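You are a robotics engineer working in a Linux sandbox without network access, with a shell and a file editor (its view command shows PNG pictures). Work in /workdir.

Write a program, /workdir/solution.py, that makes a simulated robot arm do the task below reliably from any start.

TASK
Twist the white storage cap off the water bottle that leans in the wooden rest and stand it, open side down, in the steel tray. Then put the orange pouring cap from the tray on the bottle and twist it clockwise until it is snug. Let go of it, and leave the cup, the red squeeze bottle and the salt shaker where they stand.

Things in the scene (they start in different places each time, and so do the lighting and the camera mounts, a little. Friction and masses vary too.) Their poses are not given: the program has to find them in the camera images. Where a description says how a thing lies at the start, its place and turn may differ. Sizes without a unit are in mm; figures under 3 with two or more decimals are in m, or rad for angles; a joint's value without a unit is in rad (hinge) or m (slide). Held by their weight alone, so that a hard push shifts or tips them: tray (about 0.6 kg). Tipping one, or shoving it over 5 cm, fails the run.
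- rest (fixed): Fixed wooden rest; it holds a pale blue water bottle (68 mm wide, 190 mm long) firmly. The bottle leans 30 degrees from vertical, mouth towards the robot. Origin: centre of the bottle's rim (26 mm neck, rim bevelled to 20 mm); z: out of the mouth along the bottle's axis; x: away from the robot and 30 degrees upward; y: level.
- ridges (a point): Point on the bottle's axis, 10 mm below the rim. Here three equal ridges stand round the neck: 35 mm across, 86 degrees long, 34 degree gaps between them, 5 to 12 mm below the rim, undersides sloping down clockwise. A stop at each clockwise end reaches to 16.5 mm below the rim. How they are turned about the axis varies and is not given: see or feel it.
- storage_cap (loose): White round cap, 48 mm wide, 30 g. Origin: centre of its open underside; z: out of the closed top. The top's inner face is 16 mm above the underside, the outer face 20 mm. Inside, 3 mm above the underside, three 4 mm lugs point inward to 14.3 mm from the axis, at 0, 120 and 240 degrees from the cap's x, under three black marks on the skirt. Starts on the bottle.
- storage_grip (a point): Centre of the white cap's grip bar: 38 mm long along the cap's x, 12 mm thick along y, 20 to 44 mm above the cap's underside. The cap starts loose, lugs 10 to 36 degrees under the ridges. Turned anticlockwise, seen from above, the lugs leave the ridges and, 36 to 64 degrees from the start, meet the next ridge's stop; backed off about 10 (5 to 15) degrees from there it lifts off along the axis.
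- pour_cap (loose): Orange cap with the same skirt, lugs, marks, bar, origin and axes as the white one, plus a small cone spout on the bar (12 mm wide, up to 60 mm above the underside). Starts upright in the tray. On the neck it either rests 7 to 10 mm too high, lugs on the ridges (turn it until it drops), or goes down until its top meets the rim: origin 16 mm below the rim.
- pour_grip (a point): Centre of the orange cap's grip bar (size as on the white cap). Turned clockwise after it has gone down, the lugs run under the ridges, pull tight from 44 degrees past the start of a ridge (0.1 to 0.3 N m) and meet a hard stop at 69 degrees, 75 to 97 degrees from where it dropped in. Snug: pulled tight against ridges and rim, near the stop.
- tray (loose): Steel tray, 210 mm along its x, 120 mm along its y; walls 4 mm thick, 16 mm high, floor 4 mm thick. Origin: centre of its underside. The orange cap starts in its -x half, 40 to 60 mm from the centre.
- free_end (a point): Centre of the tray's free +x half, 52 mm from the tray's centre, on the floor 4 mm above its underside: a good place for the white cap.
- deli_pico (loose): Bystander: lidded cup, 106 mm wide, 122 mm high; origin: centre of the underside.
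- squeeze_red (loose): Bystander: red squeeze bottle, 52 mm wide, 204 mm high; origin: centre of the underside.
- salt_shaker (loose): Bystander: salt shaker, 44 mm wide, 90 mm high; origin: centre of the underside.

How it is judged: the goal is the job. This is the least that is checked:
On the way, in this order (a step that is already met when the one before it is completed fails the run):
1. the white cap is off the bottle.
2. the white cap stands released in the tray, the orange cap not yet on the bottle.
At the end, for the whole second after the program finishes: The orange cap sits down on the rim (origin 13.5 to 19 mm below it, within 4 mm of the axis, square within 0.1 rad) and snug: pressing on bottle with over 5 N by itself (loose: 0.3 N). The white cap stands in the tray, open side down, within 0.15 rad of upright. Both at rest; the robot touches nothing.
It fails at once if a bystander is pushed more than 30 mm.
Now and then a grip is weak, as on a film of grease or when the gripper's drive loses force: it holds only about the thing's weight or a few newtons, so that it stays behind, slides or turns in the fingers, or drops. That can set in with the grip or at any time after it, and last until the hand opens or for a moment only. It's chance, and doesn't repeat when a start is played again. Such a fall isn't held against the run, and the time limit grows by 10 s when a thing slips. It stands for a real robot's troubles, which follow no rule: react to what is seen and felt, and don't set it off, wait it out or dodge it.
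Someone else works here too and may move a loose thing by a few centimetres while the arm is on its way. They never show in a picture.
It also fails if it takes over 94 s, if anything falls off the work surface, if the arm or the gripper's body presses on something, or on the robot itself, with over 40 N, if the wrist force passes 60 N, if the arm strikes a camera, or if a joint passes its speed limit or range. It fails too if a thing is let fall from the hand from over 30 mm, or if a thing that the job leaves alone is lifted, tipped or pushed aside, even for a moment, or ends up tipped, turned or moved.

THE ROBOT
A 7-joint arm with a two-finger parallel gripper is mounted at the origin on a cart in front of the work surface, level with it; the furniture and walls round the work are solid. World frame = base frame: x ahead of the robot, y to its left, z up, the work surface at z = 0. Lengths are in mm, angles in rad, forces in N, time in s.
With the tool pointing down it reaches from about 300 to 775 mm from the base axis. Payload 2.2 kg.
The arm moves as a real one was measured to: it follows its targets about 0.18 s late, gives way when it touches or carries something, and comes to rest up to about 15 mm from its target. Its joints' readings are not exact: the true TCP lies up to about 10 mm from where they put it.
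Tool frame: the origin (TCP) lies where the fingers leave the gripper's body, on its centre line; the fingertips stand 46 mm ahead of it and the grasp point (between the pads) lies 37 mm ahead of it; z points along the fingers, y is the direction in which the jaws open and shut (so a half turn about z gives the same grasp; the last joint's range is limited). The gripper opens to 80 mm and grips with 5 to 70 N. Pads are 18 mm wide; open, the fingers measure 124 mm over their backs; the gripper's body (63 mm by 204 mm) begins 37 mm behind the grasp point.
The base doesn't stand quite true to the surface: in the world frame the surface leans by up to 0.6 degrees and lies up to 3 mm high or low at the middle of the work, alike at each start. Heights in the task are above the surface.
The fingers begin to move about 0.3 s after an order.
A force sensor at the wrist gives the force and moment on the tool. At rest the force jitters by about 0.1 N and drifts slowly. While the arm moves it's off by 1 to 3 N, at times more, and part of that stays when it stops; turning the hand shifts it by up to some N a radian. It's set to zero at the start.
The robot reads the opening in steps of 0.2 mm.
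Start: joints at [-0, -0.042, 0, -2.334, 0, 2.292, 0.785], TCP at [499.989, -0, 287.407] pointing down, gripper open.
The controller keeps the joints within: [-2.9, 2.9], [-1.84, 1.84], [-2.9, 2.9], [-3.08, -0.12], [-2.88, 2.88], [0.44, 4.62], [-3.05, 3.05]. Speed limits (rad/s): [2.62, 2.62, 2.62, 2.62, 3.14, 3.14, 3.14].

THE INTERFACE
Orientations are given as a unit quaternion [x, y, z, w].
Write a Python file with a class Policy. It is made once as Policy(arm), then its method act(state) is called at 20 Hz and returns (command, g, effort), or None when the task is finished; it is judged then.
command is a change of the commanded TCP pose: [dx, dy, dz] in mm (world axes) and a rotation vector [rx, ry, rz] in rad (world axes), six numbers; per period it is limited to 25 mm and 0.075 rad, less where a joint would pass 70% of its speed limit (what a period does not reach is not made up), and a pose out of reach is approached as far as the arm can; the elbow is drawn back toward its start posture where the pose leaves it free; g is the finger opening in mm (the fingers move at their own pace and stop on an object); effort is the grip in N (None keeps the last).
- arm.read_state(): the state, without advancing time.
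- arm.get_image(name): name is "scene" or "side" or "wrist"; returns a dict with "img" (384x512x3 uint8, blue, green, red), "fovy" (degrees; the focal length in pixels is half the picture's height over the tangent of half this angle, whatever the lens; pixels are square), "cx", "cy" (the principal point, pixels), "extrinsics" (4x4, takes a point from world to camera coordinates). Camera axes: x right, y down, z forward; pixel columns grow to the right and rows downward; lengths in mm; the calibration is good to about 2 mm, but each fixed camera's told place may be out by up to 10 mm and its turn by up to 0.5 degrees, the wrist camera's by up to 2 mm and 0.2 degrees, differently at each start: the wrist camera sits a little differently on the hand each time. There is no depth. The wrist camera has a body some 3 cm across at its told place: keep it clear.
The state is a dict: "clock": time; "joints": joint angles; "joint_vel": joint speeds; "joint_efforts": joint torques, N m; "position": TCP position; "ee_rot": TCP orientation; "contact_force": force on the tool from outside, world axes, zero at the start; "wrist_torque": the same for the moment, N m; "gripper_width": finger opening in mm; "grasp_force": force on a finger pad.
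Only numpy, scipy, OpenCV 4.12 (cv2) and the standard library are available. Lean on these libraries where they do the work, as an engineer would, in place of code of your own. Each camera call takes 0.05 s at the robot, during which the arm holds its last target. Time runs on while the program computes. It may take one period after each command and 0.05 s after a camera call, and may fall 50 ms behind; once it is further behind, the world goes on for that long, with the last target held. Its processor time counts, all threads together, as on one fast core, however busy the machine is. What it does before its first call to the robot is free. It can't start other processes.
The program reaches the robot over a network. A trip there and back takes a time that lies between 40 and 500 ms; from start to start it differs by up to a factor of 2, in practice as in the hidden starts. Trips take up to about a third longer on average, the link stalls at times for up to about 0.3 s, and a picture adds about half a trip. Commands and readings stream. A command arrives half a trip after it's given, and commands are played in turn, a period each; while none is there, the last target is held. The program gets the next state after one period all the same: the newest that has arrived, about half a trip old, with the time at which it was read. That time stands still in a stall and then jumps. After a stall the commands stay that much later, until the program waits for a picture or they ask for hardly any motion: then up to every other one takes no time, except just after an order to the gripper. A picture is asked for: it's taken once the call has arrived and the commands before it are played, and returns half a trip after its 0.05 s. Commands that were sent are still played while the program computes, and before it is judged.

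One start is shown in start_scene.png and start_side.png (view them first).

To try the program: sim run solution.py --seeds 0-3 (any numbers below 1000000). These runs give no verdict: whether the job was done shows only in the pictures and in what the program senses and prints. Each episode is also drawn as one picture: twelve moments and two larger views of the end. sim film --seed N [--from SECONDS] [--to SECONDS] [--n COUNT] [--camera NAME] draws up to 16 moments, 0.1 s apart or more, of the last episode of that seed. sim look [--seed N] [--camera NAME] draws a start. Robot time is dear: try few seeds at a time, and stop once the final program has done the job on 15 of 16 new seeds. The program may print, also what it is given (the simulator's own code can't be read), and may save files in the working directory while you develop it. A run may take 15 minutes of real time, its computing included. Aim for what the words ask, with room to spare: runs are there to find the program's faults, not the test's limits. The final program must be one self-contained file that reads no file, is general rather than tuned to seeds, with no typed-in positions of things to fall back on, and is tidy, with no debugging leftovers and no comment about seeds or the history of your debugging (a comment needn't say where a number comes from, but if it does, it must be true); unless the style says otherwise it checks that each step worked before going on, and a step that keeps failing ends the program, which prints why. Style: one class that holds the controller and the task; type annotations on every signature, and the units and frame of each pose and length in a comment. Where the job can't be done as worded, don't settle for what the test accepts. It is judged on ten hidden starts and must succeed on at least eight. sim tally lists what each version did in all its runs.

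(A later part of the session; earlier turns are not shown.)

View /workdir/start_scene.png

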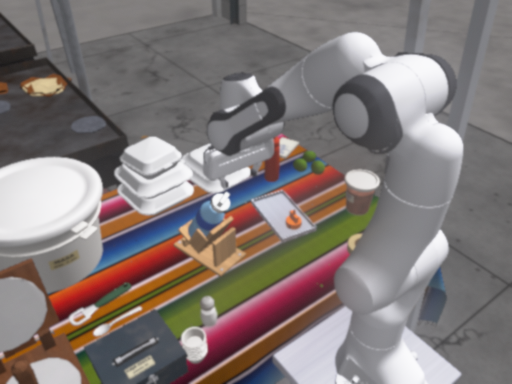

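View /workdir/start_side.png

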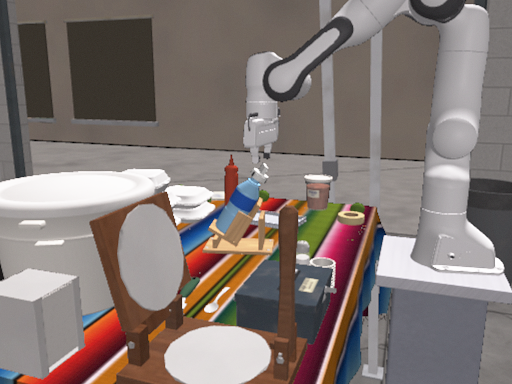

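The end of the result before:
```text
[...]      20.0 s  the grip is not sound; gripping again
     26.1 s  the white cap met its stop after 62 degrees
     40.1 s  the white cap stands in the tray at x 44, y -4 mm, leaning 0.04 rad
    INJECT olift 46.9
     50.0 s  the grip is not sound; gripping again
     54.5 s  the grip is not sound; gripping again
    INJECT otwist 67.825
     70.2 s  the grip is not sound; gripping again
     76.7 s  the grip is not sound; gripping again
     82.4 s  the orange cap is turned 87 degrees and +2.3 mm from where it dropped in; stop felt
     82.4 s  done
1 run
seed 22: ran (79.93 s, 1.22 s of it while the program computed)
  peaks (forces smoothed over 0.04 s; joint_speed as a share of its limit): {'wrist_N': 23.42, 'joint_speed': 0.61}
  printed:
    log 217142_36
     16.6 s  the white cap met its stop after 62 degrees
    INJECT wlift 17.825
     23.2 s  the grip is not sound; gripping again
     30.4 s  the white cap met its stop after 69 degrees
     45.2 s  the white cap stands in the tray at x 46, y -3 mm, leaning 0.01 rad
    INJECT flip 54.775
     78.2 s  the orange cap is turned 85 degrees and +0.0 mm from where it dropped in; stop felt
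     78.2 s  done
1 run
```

```bash
cd /workdir; ph(){ python3 lg.py $1 | tr ' ' '\n' | grep -v wait | sed 's/fit_orange//;s/stow_white//' | tr '\n' ' '; echo; echo; }; ph 217142_36; python3 lg.py 217142_36 17.8 23.5 6 | cut -c1-160;python3 lg.py 217142_36 63 71 5 | cut -c1-160;  ph 217036_10;  python3 lg.py 217036_10 67.5 81 7 | cut -c1-160
```

View /workdir/pics/a.png

```text
0.0:survey/move 1.6:survey/rest 2.2:survey/move 4.7:survey/rest 5.5:/grasp/move 7.7:/grasp/settle/rest 8.0:/grasp/move 10.1:/grasp/settle/rest 10.8:/grasp/settle/rest 11.9:/grasp/fingers 12.3:/pick_up/unscrew/twist 16.6:/pick_up/unscrew/move 17.4:/pick_up/unscrew/rest 17.8:/pick_up/lift/move 18.6:/pick_up/lift/rest 19.1:/pick_up/lift/move 20.7:/pick_up/lift/rest 21.0:/pick_up/move 22.7:/pick_up/rest 23.8:/pick_up/regrip/fingers 24.8:/pick_up/regrip/fingers 25.2:/pick_up/unscrew/twist 30.4:/pick_up/unscrew/move 31.2:/pick_up/unscrew/rest 31.6:/pick_up/lift/move 32.4:/pick_up/lift/rest 32.8:/pick_up/lift/move 34.8:/stand_in_tray/stand_in_tray/travel/move 37.2:/stand_in_tray/stand_in_tray/settle/rest 38.3:/stand_in_tray/stand_in_tray/settle/rest 38.8:/stand_in_tray/stand_in_tray/move 40.3:/stand_in_tray/stand_in_tray/move 42.1:/stand_in_tray/stand_in_tray/rest 43.0:/stand_in_tray/stand_in_tray/let_go/fingers 43.5:/stand_in_tray/stand_in_tray/let_go/move 44.6:/stand_in_tray/stand_in_tray/rest 45.2:/grasp/travel/move 47.4:/grasp/settle/rest 47.7:/grasp/move 49.9:/grasp/settle/rest 50.5:/grasp/settle/rest 51.7:/grasp/fingers 52.1:/pick_up/lift/move 53.4:/pick_up/lift/rest 53.6:/pick_up/lift/move 54.8:/seat/seat/travel/move 57.3:/seat/seat/settle/rest 57.6:/seat/seat/move 59.4:/seat/seat/settle/rest 60.4:/seat/seat/settle/rest 60.6:/seat/seat/move 64.7:/seat/seat/rest 64.9:/seat/seat/move 65.5:/seat/seat/rest 66.0:/seat/seat/move 67.0:/seat/seat/rest 67.4:/seat/seat/move 68.2:/seat/seat/rest 68.7:/seat/seat/move 69.3:/seat/seat/rest 69.9:/seat/seat/move 70.5:/seat/seat/rest 71.1:/tighten/twist 76.1:/tighten/let_go/fingers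 76.6:/tighten/let_go/move 77.7:/tighten/rest 78.2:  

17.82 g[  0.0   0.0] h[  1.9  -2.8   1.1  -0.0  -0.2  -0.2] b[ 2.5 -3.6  0.9 -0.4] F[ -0.1  -0.3  -0.3] M[ 0.67  0.46 -0.01] w11.7 60 _white/pick_up/lift/move
18.11 g[  7.6  -0.2] h[  2.1  -2.6   1.0  -0.0  -0.2  -0.2] b[ 0.9 -2.3  5.8  0.0] F[ -0.4  -0.3  -0.4] M[ 0.66  0.47 -0.01] w11.7 60 _white/pick_up/lift/move
18.43 g[ 10.1  -0.2] h[  2.5  -2.9   1.5  -0.1  -0.2  -0.4] b[ 0.8 -2.2  5.9  0.1] F[ -0.2  -0.5  -0.6] M[ 0.68  0.48 -0.01] w11.7 60 e/pick_up/lift/rest/wait
18.71 g[ 10.1  -0.2] h[  4.5  -4.9   7.4  -0.1  -0.3  -0.7] b[ 0.8 -2.2  5.9  0.1] F[ -0.3  -0.7   0.1] M[ 0.66  0.45 -0.01] w11.7 60 _white/pick_up/lift/rest
18.90 g[ 10.1  -0.2] h[  4.8  -5.4   8.6  -0.2  -0.3  -0.7] b[ 0.8 -2.2  5.9  0.1] F[ -0.1  -0.3  -0.5] M[ 0.71  0.44 -0.01] w11.7 60 _white/pick_up/lift/rest
20.04 g[  5.0  -0.2] h[  4.6  -5.6   8.6  -0.1  -0.3  -0.7] b[ 1.7 -3.8 -0.1  0.7] F[  0.1  -0.0  -0.5] M[ 0.73  0.40 -0.02] w11.7 60 _white/pick_up/lift/move
20.37 g[ -1.9  -0.2] h[  4.6  -5.3   8.5  -0.1  -0.3  -0.4] b[ 4.3 -5.6 -2.9 -1.0] F[  0.1  -0.5  -0.2] M[ 0.69  0.42 -0.02] w11.7 60 _white/pick_up/lift/move
20.68 g[ -1.9  -0.2] h[  2.2  -2.7   0.6  -0.0  -0.2  -0.4] b[ 4.4 -5.7 -2.9 -1.0] F[  0.2  -1.0  -0.2] M[ 0.66  0.45 -0.02] w11.7 60 e/pick_up/lift/rest/wait
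20.97 g[ -1.9  -0.2] h[  1.8  -2.4  -2.3   0.1  -0.1  -0.4] b[ 4.4 -5.7 -2.9 -1.0] F[ -0.2  -0.3  -0.0] M[ 0.67  0.46 -0.01] w11.7 60 _white/pick_up/lift/rest
21.24 g[ -2.0  -4.5] h[  2.0  -2.3  -2.3   0.1  -0.1  -0.4] b[ 1.8 -2.8  4.8 -1.5] F[ -0.1  -0.4  -0.0] M[ 0.66  0.47 -0.01] w11.7 60 stow_white/pick_up/move
21.54 g[ -2.0 -22.9] h[  1.4  -2.9  -2.3   0.1  -0.1  -0.9] b[ 1.6 -2.5  5.7 -1.6] F[ -0.2  -0.2   0.2] M[ 0.71  0.39  0.00] w11.7 60 stow_white/pick_up/move
21.87 g[ -2.0 -43.9] h[  2.2  -3.0  -2.4   0.2  -0.3 -12.5] b[ 1.6 -2.5  5.8 -1.6] F[ -1.5  -0.9   0.4] M[ 0.66  0.46  0.01] w11.7 60 stow_white/pick_up/move
22.17 g[ -2.1 -58.3] h[  2.6  -2.3  -2.8   0.2  -0.2 -32.4] b[ 1.7 -2.9  5.8 -1.6] F[  0.3  -0.0   0.3] M[ 0.66  0.43 -0.01] w11.7 60 stow_white/pick_up/move
22.45 g[ -2.1 -59.6] h[  2.5  -1.9  -2.6   0.2  -0.1 -50.7] b[ 2.8 -4.1  3.8 -1.6] F[ -0.2   0.6  -0.1] M[ 0.63  0.43 -0.03] w11.7 60 _white/pick_up/rest/wait
22.75 g[ -2.1 -59.6] h[  2.7  -1.6  -2.6   0.1  -0.0 -58.9] b[ 2.8 -3.9  1.9 -1.6] F[  1.0  -1.0  -0.9] M[ 0.50  0.15  0.01] w11.7 60 stow_white/pick_up/rest
23.06 g[ -2.1 -59.6] h[  2.7  -1.6  -2.6   0.1  -0.0 -60.0] b[ 2.7 -3.9  1.4 -0.4] F[  1.1  -1.2  -1.0] M[ 0.46  0.12  0.03] w11.7 60 stow_white/pick_up/rest
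23.37 g[ -2.6 -60.2] h[  2.8  -1.6  -2.6   0.1  -0.0 -60.2] b[ 2.6 -4.0  1.4 -0.4] F[  0.5  -0.8  -0.9] M[ 0.55  0.28  0.03] w12.6  2 k_up/regrip/fingers/wait
63.02 g[  0.0   0.0] h[  1.6  -0.4   9.2  -0.1   0.2   1.2] b[-3.6 -7.4 -1.3 -1.2] F[ -0.5  -0.9  -0.3] M[ 0.72 -0.30  0.00] w11.7 60 it_orange/seat/seat/move
63.26 g[ -4.2   0.0] h[  0.7  -0.5   6.7  -0.2   0.3   0.5] b[-3.5 -7.5 -1.3 -0.9] F[ -0.0   0.6   4.6] M[ 1.10 -0.44 -0.00] w11.7 60 it_orange/seat/seat/move
63.52 g[ -5.8   0.0] h[  0.6  -0.8   6.5  -0.3   0.4  -0.5] b[-4.7 -7.0 -1.4  0.9] F[  0.8   2.5   9.9] M[ 1.63 -0.54 -0.03] w11.7 60 it_orange/seat/seat/move
63.76 g[  5.5  -0.4] h[  0.8  -1.2   6.5  -0.3   0.6   0.4] b[-3.4 -6.4 -0.3 -1.0] F[  1.7   3.3  12.4] M[ 1.81 -0.78 -0.06] w11.7 60 it_orange/seat/seat/move
64.01 g[ -1.0  -0.2] h[  0.7  -1.4   6.7  -0.4   0.6   0.5] b[-3.7 -7.3 -1.3 -0.7] F[  0.9   1.1   6.9] M[ 1.26 -0.56 -0.02] w11.7 60 it_orange/seat/seat/move
64.27 g[ -6.4   0.0] h[  0.5  -1.5   6.8  -0.4   0.7  -0.5] b[-3.7 -7.3 -1.3 -0.7] F[  0.4   0.8   5.5] M[ 1.19 -0.50 -0.01] w11.7 60 it_orange/seat/seat/move
64.49 g[ -6.8   0.0] h[  0.6  -1.6   6.5  -0.4   0.7  -0.2] b[-3.7 -7.3 -1.3 -0.7] F[  1.0   2.6  11.9] M[ 1.74 -0.59 -0.05] w11.7 60 ange/seat/seat/rest/wait
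64.77 g[ -6.8   0.0] h[  0.7  -1.6   6.5  -0.4   0.8  -0.1] b[-3.7 -7.3 -1.3 -0.7] F[  1.3   3.2  13.5] M[ 1.85 -0.73 -0.07] w11.7 60 it_orange/seat/seat/rest
65.02 g[ -6.8   4.4] h[  0.7  -1.6   6.5  -0.4   0.8  -0.1] b[-4.4 -7.0 -1.4  0.6] F[  2.0   3.1  13.6] M[ 1.81 -0.84 -0.08] w11.7 60 it_orange/seat/seat/move
65.25 g[ -6.8  12.0] h[  0.7  -1.6   6.5  -0.4   0.8   0.0] b[-4.4 -7.0 -1.3  1.0] F[  2.2   3.0  13.8] M[ 1.80 -0.95 -0.10] w11.7 60 ange/seat/seat/rest/wait
65.51 g[ -6.8  12.0] h[  1.3  -1.8   6.6  -0.4   0.9   3.9] b[-5.1 -6.7 -1.4  1.0] F[  4.0   3.5  15.7] M[ 2.19 -1.26 -0.19] w11.7 60 it_orange/seat/seat/rest
65.75 g[ -6.8  12.0] h[  1.7  -1.9   6.9  -0.5   0.7  10.4] b[-4.5 -7.0 -1.4  0.8] F[  3.5   4.4  20.2] M[ 2.24 -1.19 -0.14] w11.7 60 it_orange/seat/seat/rest
66.02 g[ -6.8  12.0] h[  1.9  -1.9   6.9  -0.5   0.8  11.4] b[-3.7 -7.3 -1.3 -0.6] F[  2.6   4.7  20.8] M[ 2.34 -0.92 -0.15] w11.7 60 it_orange/seat/seat/move
66.24 g[ -6.8   4.8] h[  1.9  -2.0   6.9  -0.5   0.8  11.4] b[-3.6 -7.3 -1.3 -0.9] F[  2.4   4.9  20.8] M[ 2.36 -0.88 -0.15] w11.7 60 it_orange/seat/seat/move
66.50 g[ -6.8  -9.5] h[  1.8  -1.9   6.9  -0.5   0.8  11.3] b[-3.6 -7.3 -1.3 -1.2] F[  3.1   4.5  20.7] M[ 2.27 -1.07 -0.10] w11.7 60 it_orange/seat/seat/move
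66.75 g[ -6.8 -12.0] h[  0.2  -2.1   7.1  -0.7   0.8   3.3] b[-3.6 -7.3 -1.3 -1.2] F[  2.5   3.4  14.4] M[ 1.84 -0.79  0.06] w11.7 60 ange/seat/seat/rest/wait
67.02 g[ -6.8 -12.0] h[ -0.5  -1.4   6.3  -0.7   0.7  -8.9] b[-3.7 -7.3 -1.3 -1.0] F[  1.3   2.4  13.3] M[ 1.77 -0.72  0.00] w11.7 60 it_orange/seat/seat/rest
67.26 g[ -6.8 -12.0] h[ -0.6  -1.4   6.3  -0.7   0.7 -11.5] b[-3.7 -7.3 -1.3 -0.7] F[  1.4   2.8  13.1] M[ 1.67 -0.75  0.00] w11.7 60 it_orange/seat/seat/rest
67.51 g[ -6.8 -14.0] h[ -0.5  -1.4   6.3  -0.7   0.8 -11.7] b[-3.7 -7.3 -1.3 -0.7] F[  1.7   2.7  14.3] M[ 1.75 -0.85  0.01] w11.7 60 it_orange/seat/seat/move
67.77 g[ -6.8 -27.9] h[ -0.5  -1.4   6.2  -0.6   0.8 -11.8] b[-3.6 -7.3 -1.3 -1.2] F[  1.5   2.8  14.5] M[ 1.79 -0.83  0.02] w11.7 60 it_orange/seat/seat/move
68.02 g[ -6.8 -30.0] h[ -0.7  -1.2   6.1  -0.6   0.8 -16.4] b[-3.6 -7.3 -1.3 -1.3] F[  1.5   3.2  13.7] M[ 1.82 -0.86  0.10] w11.7 60 ange/seat/seat/rest/wait
68.27 g[ -6.8 -30.0] h[ -1.1  -0.5   5.7  -0.6   0.7 -27.1] b[-3.7 -7.3 -1.3 -1.0] F[  2.0   6.6  21.0] M[ 2.60 -1.11  0.12] w11.7 60 it_orange/seat/seat/rest
68.51 g[ -6.8 -30.0] h[ -1.2  -0.4   5.7  -0.6   0.7 -29.4] b[-3.7 -7.3 -1.3 -0.7] F[  2.2   6.7  20.0] M[ 2.51 -1.16  0.04] w11.7 60 it_orange/seat/seat/rest
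68.78 g[ -6.8 -32.9] h[ -1.2  -0.4   5.7  -0.6   0.7 -29.7] b[-3.7 -7.3 -1.3 -0.7] F[  2.3   6.7  20.9] M[ 2.53 -1.19  0.07] w11.7 60 it_orange/seat/seat/move
69.01 g[ -6.8 -44.8] h[ -1.1  -0.4   5.7  -0.6   0.8 -29.8] b[-3.6 -7.3 -1.3 -1.3] F[  2.1   7.2  21.8] M[ 2.63 -1.13  0.09] w11.7 60 it_orange/seat/seat/move
69.27 g[ -6.8 -45.0] h[ -1.2  -0.1   5.5  -0.5   0.8 -35.6] b[-3.6 -7.3 -1.3 -1.3] F[  2.0   5.7  15.6] M[ 2.38 -0.86  0.10] w11.7 60 ange/seat/seat/rest/wait
69.50 g[ -6.8 -45.0] h[ -1.2   0.5   5.2  -0.5   0.8 -43.2] b[-3.7 -7.3 -1.3 -0.8] F[  1.5   6.1  18.2] M[ 2.60 -0.88  0.10] w11.7 60 it_orange/seat/seat/rest
69.77 g[ -6.8 -45.0] h[ -1.2   0.5   5.2  -0.5   0.8 -44.7] b[-3.7 -7.3 -1.3 -0.7] F[  2.8   5.8  18.0] M[ 2.52 -1.18  0.05] w11.7 60 it_orange/seat/seat/rest
70.00 g[ -6.8 -50.8] h[ -1.1   0.4   5.2  -0.4   0.8 -44.8] b[-3.7 -7.3 -1.3 -1.0] F[  2.0   6.0  18.0] M[ 2.61 -0.96  0.05] w11.7 60 it_orange/seat/seat/move
70.27 g[ -6.8 -60.0] h[ -1.0   0.4   5.2  -0.4   0.8 -45.0] b[-3.6 -7.3 -1.3 -1.3] F[  1.4   6.8  19.4] M[ 2.75 -0.88  0.09] w11.7 60 it_orange/seat/seat/move
70.52 g[ -6.8 -60.0] h[ -0.4   1.0   3.7  -0.5   0.8 -53.1] b[-3.6 -7.3 -1.3 -1.3] F[  1.2   0.6  -0.2] M[ 0.96 -0.36 -0.01] w11.7 60 ange/seat/seat/rest/wait
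70.68 g[ -6.8 -60.0] h[  0.6   1.0  -0.5  -0.7   0.7 -58.2] b[-3.6 -7.2 -1.3 -1.0] F[  1.3   4.4  13.8] M[ 1.88 -0.81  0.01] w11.7 60 it_orange/seat/seat/rest
0.0:survey/move 1.6:survey/rest 2.2:survey/move 4.6:survey/rest 5.2:/grasp/move 8.2:/grasp/settle/rest 8.7:/grasp/move 10.7:/grasp/settle/rest 11.5:/grasp/settle/rest 12.8:/grasp/fingers 13.3:/pick_up/unscrew/twist 17.0:/pick_up/unscrew/move 17.8:/pick_up/unscrew/rest 18.2:/pick_up/move 19.7:/pick_up/rest 20.6:/pick_up/regrip/fingers 21.5:/pick_up/regrip/fingers 21.8:/pick_up/unscrew/twist 26.1:/pick_up/unscrew/move 26.9:/pick_up/unscrew/rest 27.2:/pick_up/lift/move 28.0:/pick_up/lift/rest 28.2:/pick_up/lift/move 30.1:/stand_in_tray/stand_in_tray/travel/move 33.3:/stand_in_tray/stand_in_tray/settle/rest 33.7:/stand_in_tray/stand_in_tray/move 35.3:/stand_in_tray/stand_in_tray/move 37.0:/stand_in_tray/stand_in_tray/rest 37.7:/stand_in_tray/stand_in_tray/let_go/fingers 38.2:/stand_in_tray/stand_in_tray/let_go/move 39.3:/stand_in_tray/stand_in_tray/rest 40.1:/grasp/travel/move 42.1:/grasp/settle/rest 42.5:/grasp/move 45.4:/grasp/settle/rest 46.5:/grasp/fingers 46.9:/pick_up/lift/move 48.0:/pick_up/lift/rest 48.3:/pick_up/lift/move 49.7:/pick_up/lift/rest 50.5:/pick_up/regrip/fingers 51.4:/pick_up/regrip/fingers 51.7:/pick_up/lift/move 52.8:/pick_up/lift/rest 53.0:/pick_up/lift/move 54.2:/pick_up/lift/rest 54.9:/pick_up/regrip/fingers 55.8:/pick_up/regrip/fingers 56.1:/pick_up/lift/move 57.2:/pick_up/lift/rest 57.5:/pick_up/lift/move 58.6:/seat/seat/travel/move 61.4:/seat/seat/settle/rest 61.9:/seat/seat/move 63.7:/seat/seat/settle/rest 64.1:/seat/seat/move 67.5:/seat/seat/rest 67.8:/tighten/twist 68.5:/tighten/move 69.9:/tighten/rest 70.8:/tighten/regrip/fingers 71.7:/tighten/regrip/fingers 72.0:/tighten/twist 76.2:/tighten/rest 77.3:/tighten/regrip/fingers 78.3:/tighten/regrip/fingers 78.6:/tighten/twist 80.3:/tighten/let_go/fingers 80.8:/tighten/let_go/move 81.9:/tighten/rest 82.4:  

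67.50 g[  0.0   0.0] h[ -0.1   0.3   2.8   0.0   0.3  -0.0] b[ 3.7 -7.6 -0.2 -0.6] F[ -1.1   3.6   5.0] M[ 1.25  0.16 -0.01] w11.7 60 it_orange/seat/seat/rest
67.83 g[ -0.2  -2.0] h[ -0.1   0.4   2.8   0.0   0.3   0.0] b[ 2.8 -6.3  1.9 -0.8] F[ -1.3   3.8   6.0] M[ 1.33  0.26 -0.01] w11.7 60 fit_orange/tighten/twist
68.65 g[  2.7  -1.2] h[  0.1   0.4   2.8  -0.0   0.4  -1.8] b[ 1.5 -5.2  3.8  0.1] F[ -1.9   4.3   4.5] M[ 1.51  0.26  0.03] w12.1  5 fit_orange/tighten/move
68.98 g[  1.4 -18.3] h[  0.9   0.7   3.0  -0.1   0.4  -3.0] b[ 1.8 -5.0  3.9 -1.0] F[ -0.1   4.1  -0.2] M[ 1.37 -0.00 -0.01] w12.1  5 fit_orange/tighten/move
69.22 g[ -0.0 -37.6] h[  0.5   0.6   2.9  -0.1   0.5  -7.5] b[ 2.3 -5.9  3.2 -1.2] F[ -0.9   5.7   3.7] M[ 1.72  0.19  0.03] w12.1  5 fit_orange/tighten/move
69.69 g[ -0.2 -40.0] h[  1.4   1.3   3.0   0.3   0.5 -32.3] b[ 1.9 -5.2  3.7 -1.1] F[  0.3   1.9   1.3] M[ 1.20 -0.20 -0.01] w12.1  5 orange/tighten/rest/wait
70.04 g[ -0.2 -40.0] h[  1.3   1.2   2.9   0.4   0.5 -39.3] b[ 1.8 -5.0  3.9 -1.0] F[  1.0   2.6   1.2] M[ 1.26 -0.28 -0.01] w12.1  5 fit_orange/tighten/rest
70.39 g[  2.9 -39.6] h[  1.3   1.2   2.9   0.4   0.5 -39.6] b[ 1.5 -5.1  3.9 -0.1] F[  0.9   2.7   0.8] M[ 1.27 -0.30 -0.00] w12.1  5 hten/regrip/fingers/wait
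70.75 g[  2.9 -39.6] h[  1.5   1.3   3.0   0.4   0.5 -39.6] b[ 1.5 -5.1  3.9 -0.0] F[  0.8   0.6   0.2] M[ 0.79 -0.31 -0.01] w12.4  0 e/tighten/regrip/fingers
71.08 g[  2.9 -39.6] h[  3.0   1.5   3.6   0.4   0.5 -39.4] b[ 1.5 -5.1  3.9 -0.0] F[  0.7   0.9   0.5] M[ 0.79 -0.27 -0.01] w33.4  0 e/tighten/regrip/fingers
71.36 g[  2.9 -39.6] h[  2.8   1.5   3.5   0.4   0.5 -39.4] b[ 1.5 -5.1  3.9 -0.0] F[  0.8   0.7   0.4] M[ 0.78 -0.27 -0.01] w33.7  0 hten/regrip/fingers/wait
71.79 g[  2.9 -39.6] h[  2.8   1.5   3.5   0.4   0.5 -39.4] b[ 1.5 -5.1  3.9 -0.0] F[  0.8   0.7   0.5] M[ 0.78 -0.26 -0.01] w25.9  0 e/tighten/regrip/fingers
72.62 g[  0.6 -45.4] h[  2.9   1.5   3.6   0.3   0.5 -39.4] b[ 1.9 -4.9  3.9 -0.9] F[  0.7   1.0   0.2] M[ 0.82 -0.29  0.00] w11.9 27 fit_orange/tighten/twist
72.99 g[  0.6 -59.4] h[  3.0   1.5   3.6   0.3   0.5 -43.4] b[ 1.9 -5.0  3.7 -1.2] F[  0.9   0.6  -0.4] M[ 0.81 -0.30  0.01] w11.9 27 fit_orange/tighten/twist
73.32 g[  0.6 -69.2] h[  2.8   1.3   3.6   0.3   0.6 -55.5] b[ 2.0 -5.2  3.6 -1.2] F[  0.4  -1.0  -1.2] M[ 0.66 -0.45  0.07] w11.9 27 fit_orange/tighten/twist
73.69 g[  0.6 -73.4] h[  2.4   0.8   3.6   0.3   0.6 -67.3] b[ 1.9 -5.0  3.8 -1.2] F[  0.3  -0.6   1.2] M[ 0.72 -0.46  0.09] w11.9 27 fit_orange/tighten/twist
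74.04 g[  0.6 -77.6] h[  2.1   0.4   3.6   0.3   0.6 -71.9] b[ 1.9 -4.9  3.8 -1.2] F[  0.3  -0.7   1.1] M[ 0.73 -0.47  0.11] w11.9 27 fit_orange/tighten/twist
74.38 g[  0.6 -81.8] h[  1.9   0.1   3.6   0.3   0.6 -75.9] b[ 1.9 -5.0  3.8 -1.2] F[  0.2  -0.1   0.3] M[ 0.71 -0.51  0.19] w11.9 27 fit_orange/tighten/twist
74.73 g[  0.5 -86.0] h[  1.5   0.0   3.5   0.4   0.6 -80.0] b[ 1.9 -5.0  3.8 -1.2] F[  0.0  -0.7   0.0] M[ 0.72 -0.52  0.22] w11.9 27 fit_orange/tighten/twist
75.08 g[  0.5 -90.2] h[  1.1  -0.1   3.4   0.4   0.6 -84.2] b[ 1.9 -5.0  3.8 -1.2] F[ -0.3   0.9   0.9] M[ 1.06 -0.41  0.21] w11.9 27 fit_orange/tighten/twist
75.43 g[  0.5 -94.4] h[  1.0  -0.1   3.3   0.4   0.6 -88.2] b[ 1.9 -5.0  3.8 -1.2] F[ -0.3   0.7  -0.2] M[ 0.96 -0.50  0.31] w12.1 27 fit_orange/tighten/twist
75.79 g[  0.5 -98.6] h[  1.1  -0.1   3.3   0.4   0.6 -92.2] b[ 1.9 -5.0  3.7 -1.2] F[  0.2  -0.1  -0.1] M[ 0.84 -0.52  0.38] w12.8 27 fit_orange/tighten/twist
76.14 g[  3.3 -94.5] h[  1.0  -0.2   3.3   0.4   0.6 -96.2] b[ 1.2 -5.3  3.8  0.7] F[  0.1   0.3  -0.4] M[ 0.71 -0.48  0.45] w14.0 27 orange/tighten/rest/wait
76.49 g[  3.3 -94.5] h[  1.5  -0.1   3.4   0.4   0.6 -95.0] b[ 1.1 -5.3  3.8  0.8] F[ -1.5  -0.3  -0.0] M[ 0.75 -0.32  0.39] w13.3 27 fit_orange/tighten/rest
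76.77 g[  3.4 -94.1] h[  1.5  -0.1   3.4   0.4   0.6 -94.0] b[ 1.5 -5.1  3.9 -0.1] F[ -1.1  -0.1   0.2] M[ 0.78 -0.31  0.37] w13.1 27 hten/regrip/fingers/wait
77.16 g[  3.4 -94.1] h[  1.5  -0.1   3.4   0.4   0.6 -94.0] b[ 1.5 -5.1  3.9 -0.0] F[ -1.3   0.1   0.3] M[ 0.78 -0.30  0.38] w13.1 27 hten/regrip/fingers/wait
77.53 g[  3.4 -94.1] h[  1.8   0.0   3.6   0.3   0.6 -93.9] b[ 1.5 -5.1  3.9 -0.0] F[ -0.1  -0.2   0.5] M[ 0.76 -0.30 -0.02] w26.3  0 e/tighten/regrip/fingers
77.89 g[  3.4 -94.1] h[  1.9   0.0   3.6   0.3   0.6 -93.8] b[ 1.5 -5.1  3.9 -0.0] F[ -0.1  -0.2   0.5] M[ 0.75 -0.31 -0.03] w33.7  0 hten/regrip/fingers/wait
78.22 g[  3.4 -94.1] h[  1.9   0.0   3.6   0.3   0.6 -93.8] b[ 1.5 -5.1  3.9 -0.0] F[ -0.2  -0.2   0.4] M[ 0.75 -0.30 -0.03] w33.7  0 hten/regrip/fingers/wait
78.59 g[  3.4 -94.1] h[  1.7   0.1   3.6   0.3   0.7 -93.8] b[ 1.5 -5.1  3.9 -0.0] F[ -2.7   2.8   4.1] M[ 1.43  0.08  0.35] w12.6 56 e/tighten/regrip/fingers
79.48 g[  0.6 -98.0] h[  1.7   0.1   3.6   0.3   0.7 -93.8] b[ 2.0 -4.9  3.9 -1.0] F[ -2.5   3.1   4.2] M[ 1.49  0.05  0.33] w12.6 56 fit_orange/tighten/twist
79.83 g[  3.6 -95.1] h[  1.7   0.1   3.6   0.3   0.7 -96.1] b[ 1.6 -5.1  3.9 -0.2] F[ -3.0   4.1   5.5] M[ 1.78  0.14  0.75] w12.8 59 hten/let_go/fingers/wait
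80.17 g[  3.6 -95.1] h[  1.9   0.3   3.6   0.1   0.8 -95.8] b[ 1.5 -5.1  3.9 -0.0] F[ -3.1   2.1   4.9] M[ 1.38  0.15  0.57] w12.8 57 hten/let_go/fingers/wait
80.53 g[  3.6 -95.1] h[  2.1   0.3   3.7   0.1   0.8 -95.5] b[ 1.5 -5.1  3.9 -0.0] F[ -0.3  -0.1   0.3] M[ 0.75 -0.30 -0.03] w41.0  0 e/tighten/let_go/fingers
80.85 g[  5.6 -95.1] h[  2.0   0.3   3.7   0.1   0.8 -95.5] b[-0.2 -3.6  6.6  0.4] F[ -0.2  -0.2   0.5] M[ 0.75 -0.30 -0.03] w48.1  0 ange/tighten/let_go/move
```

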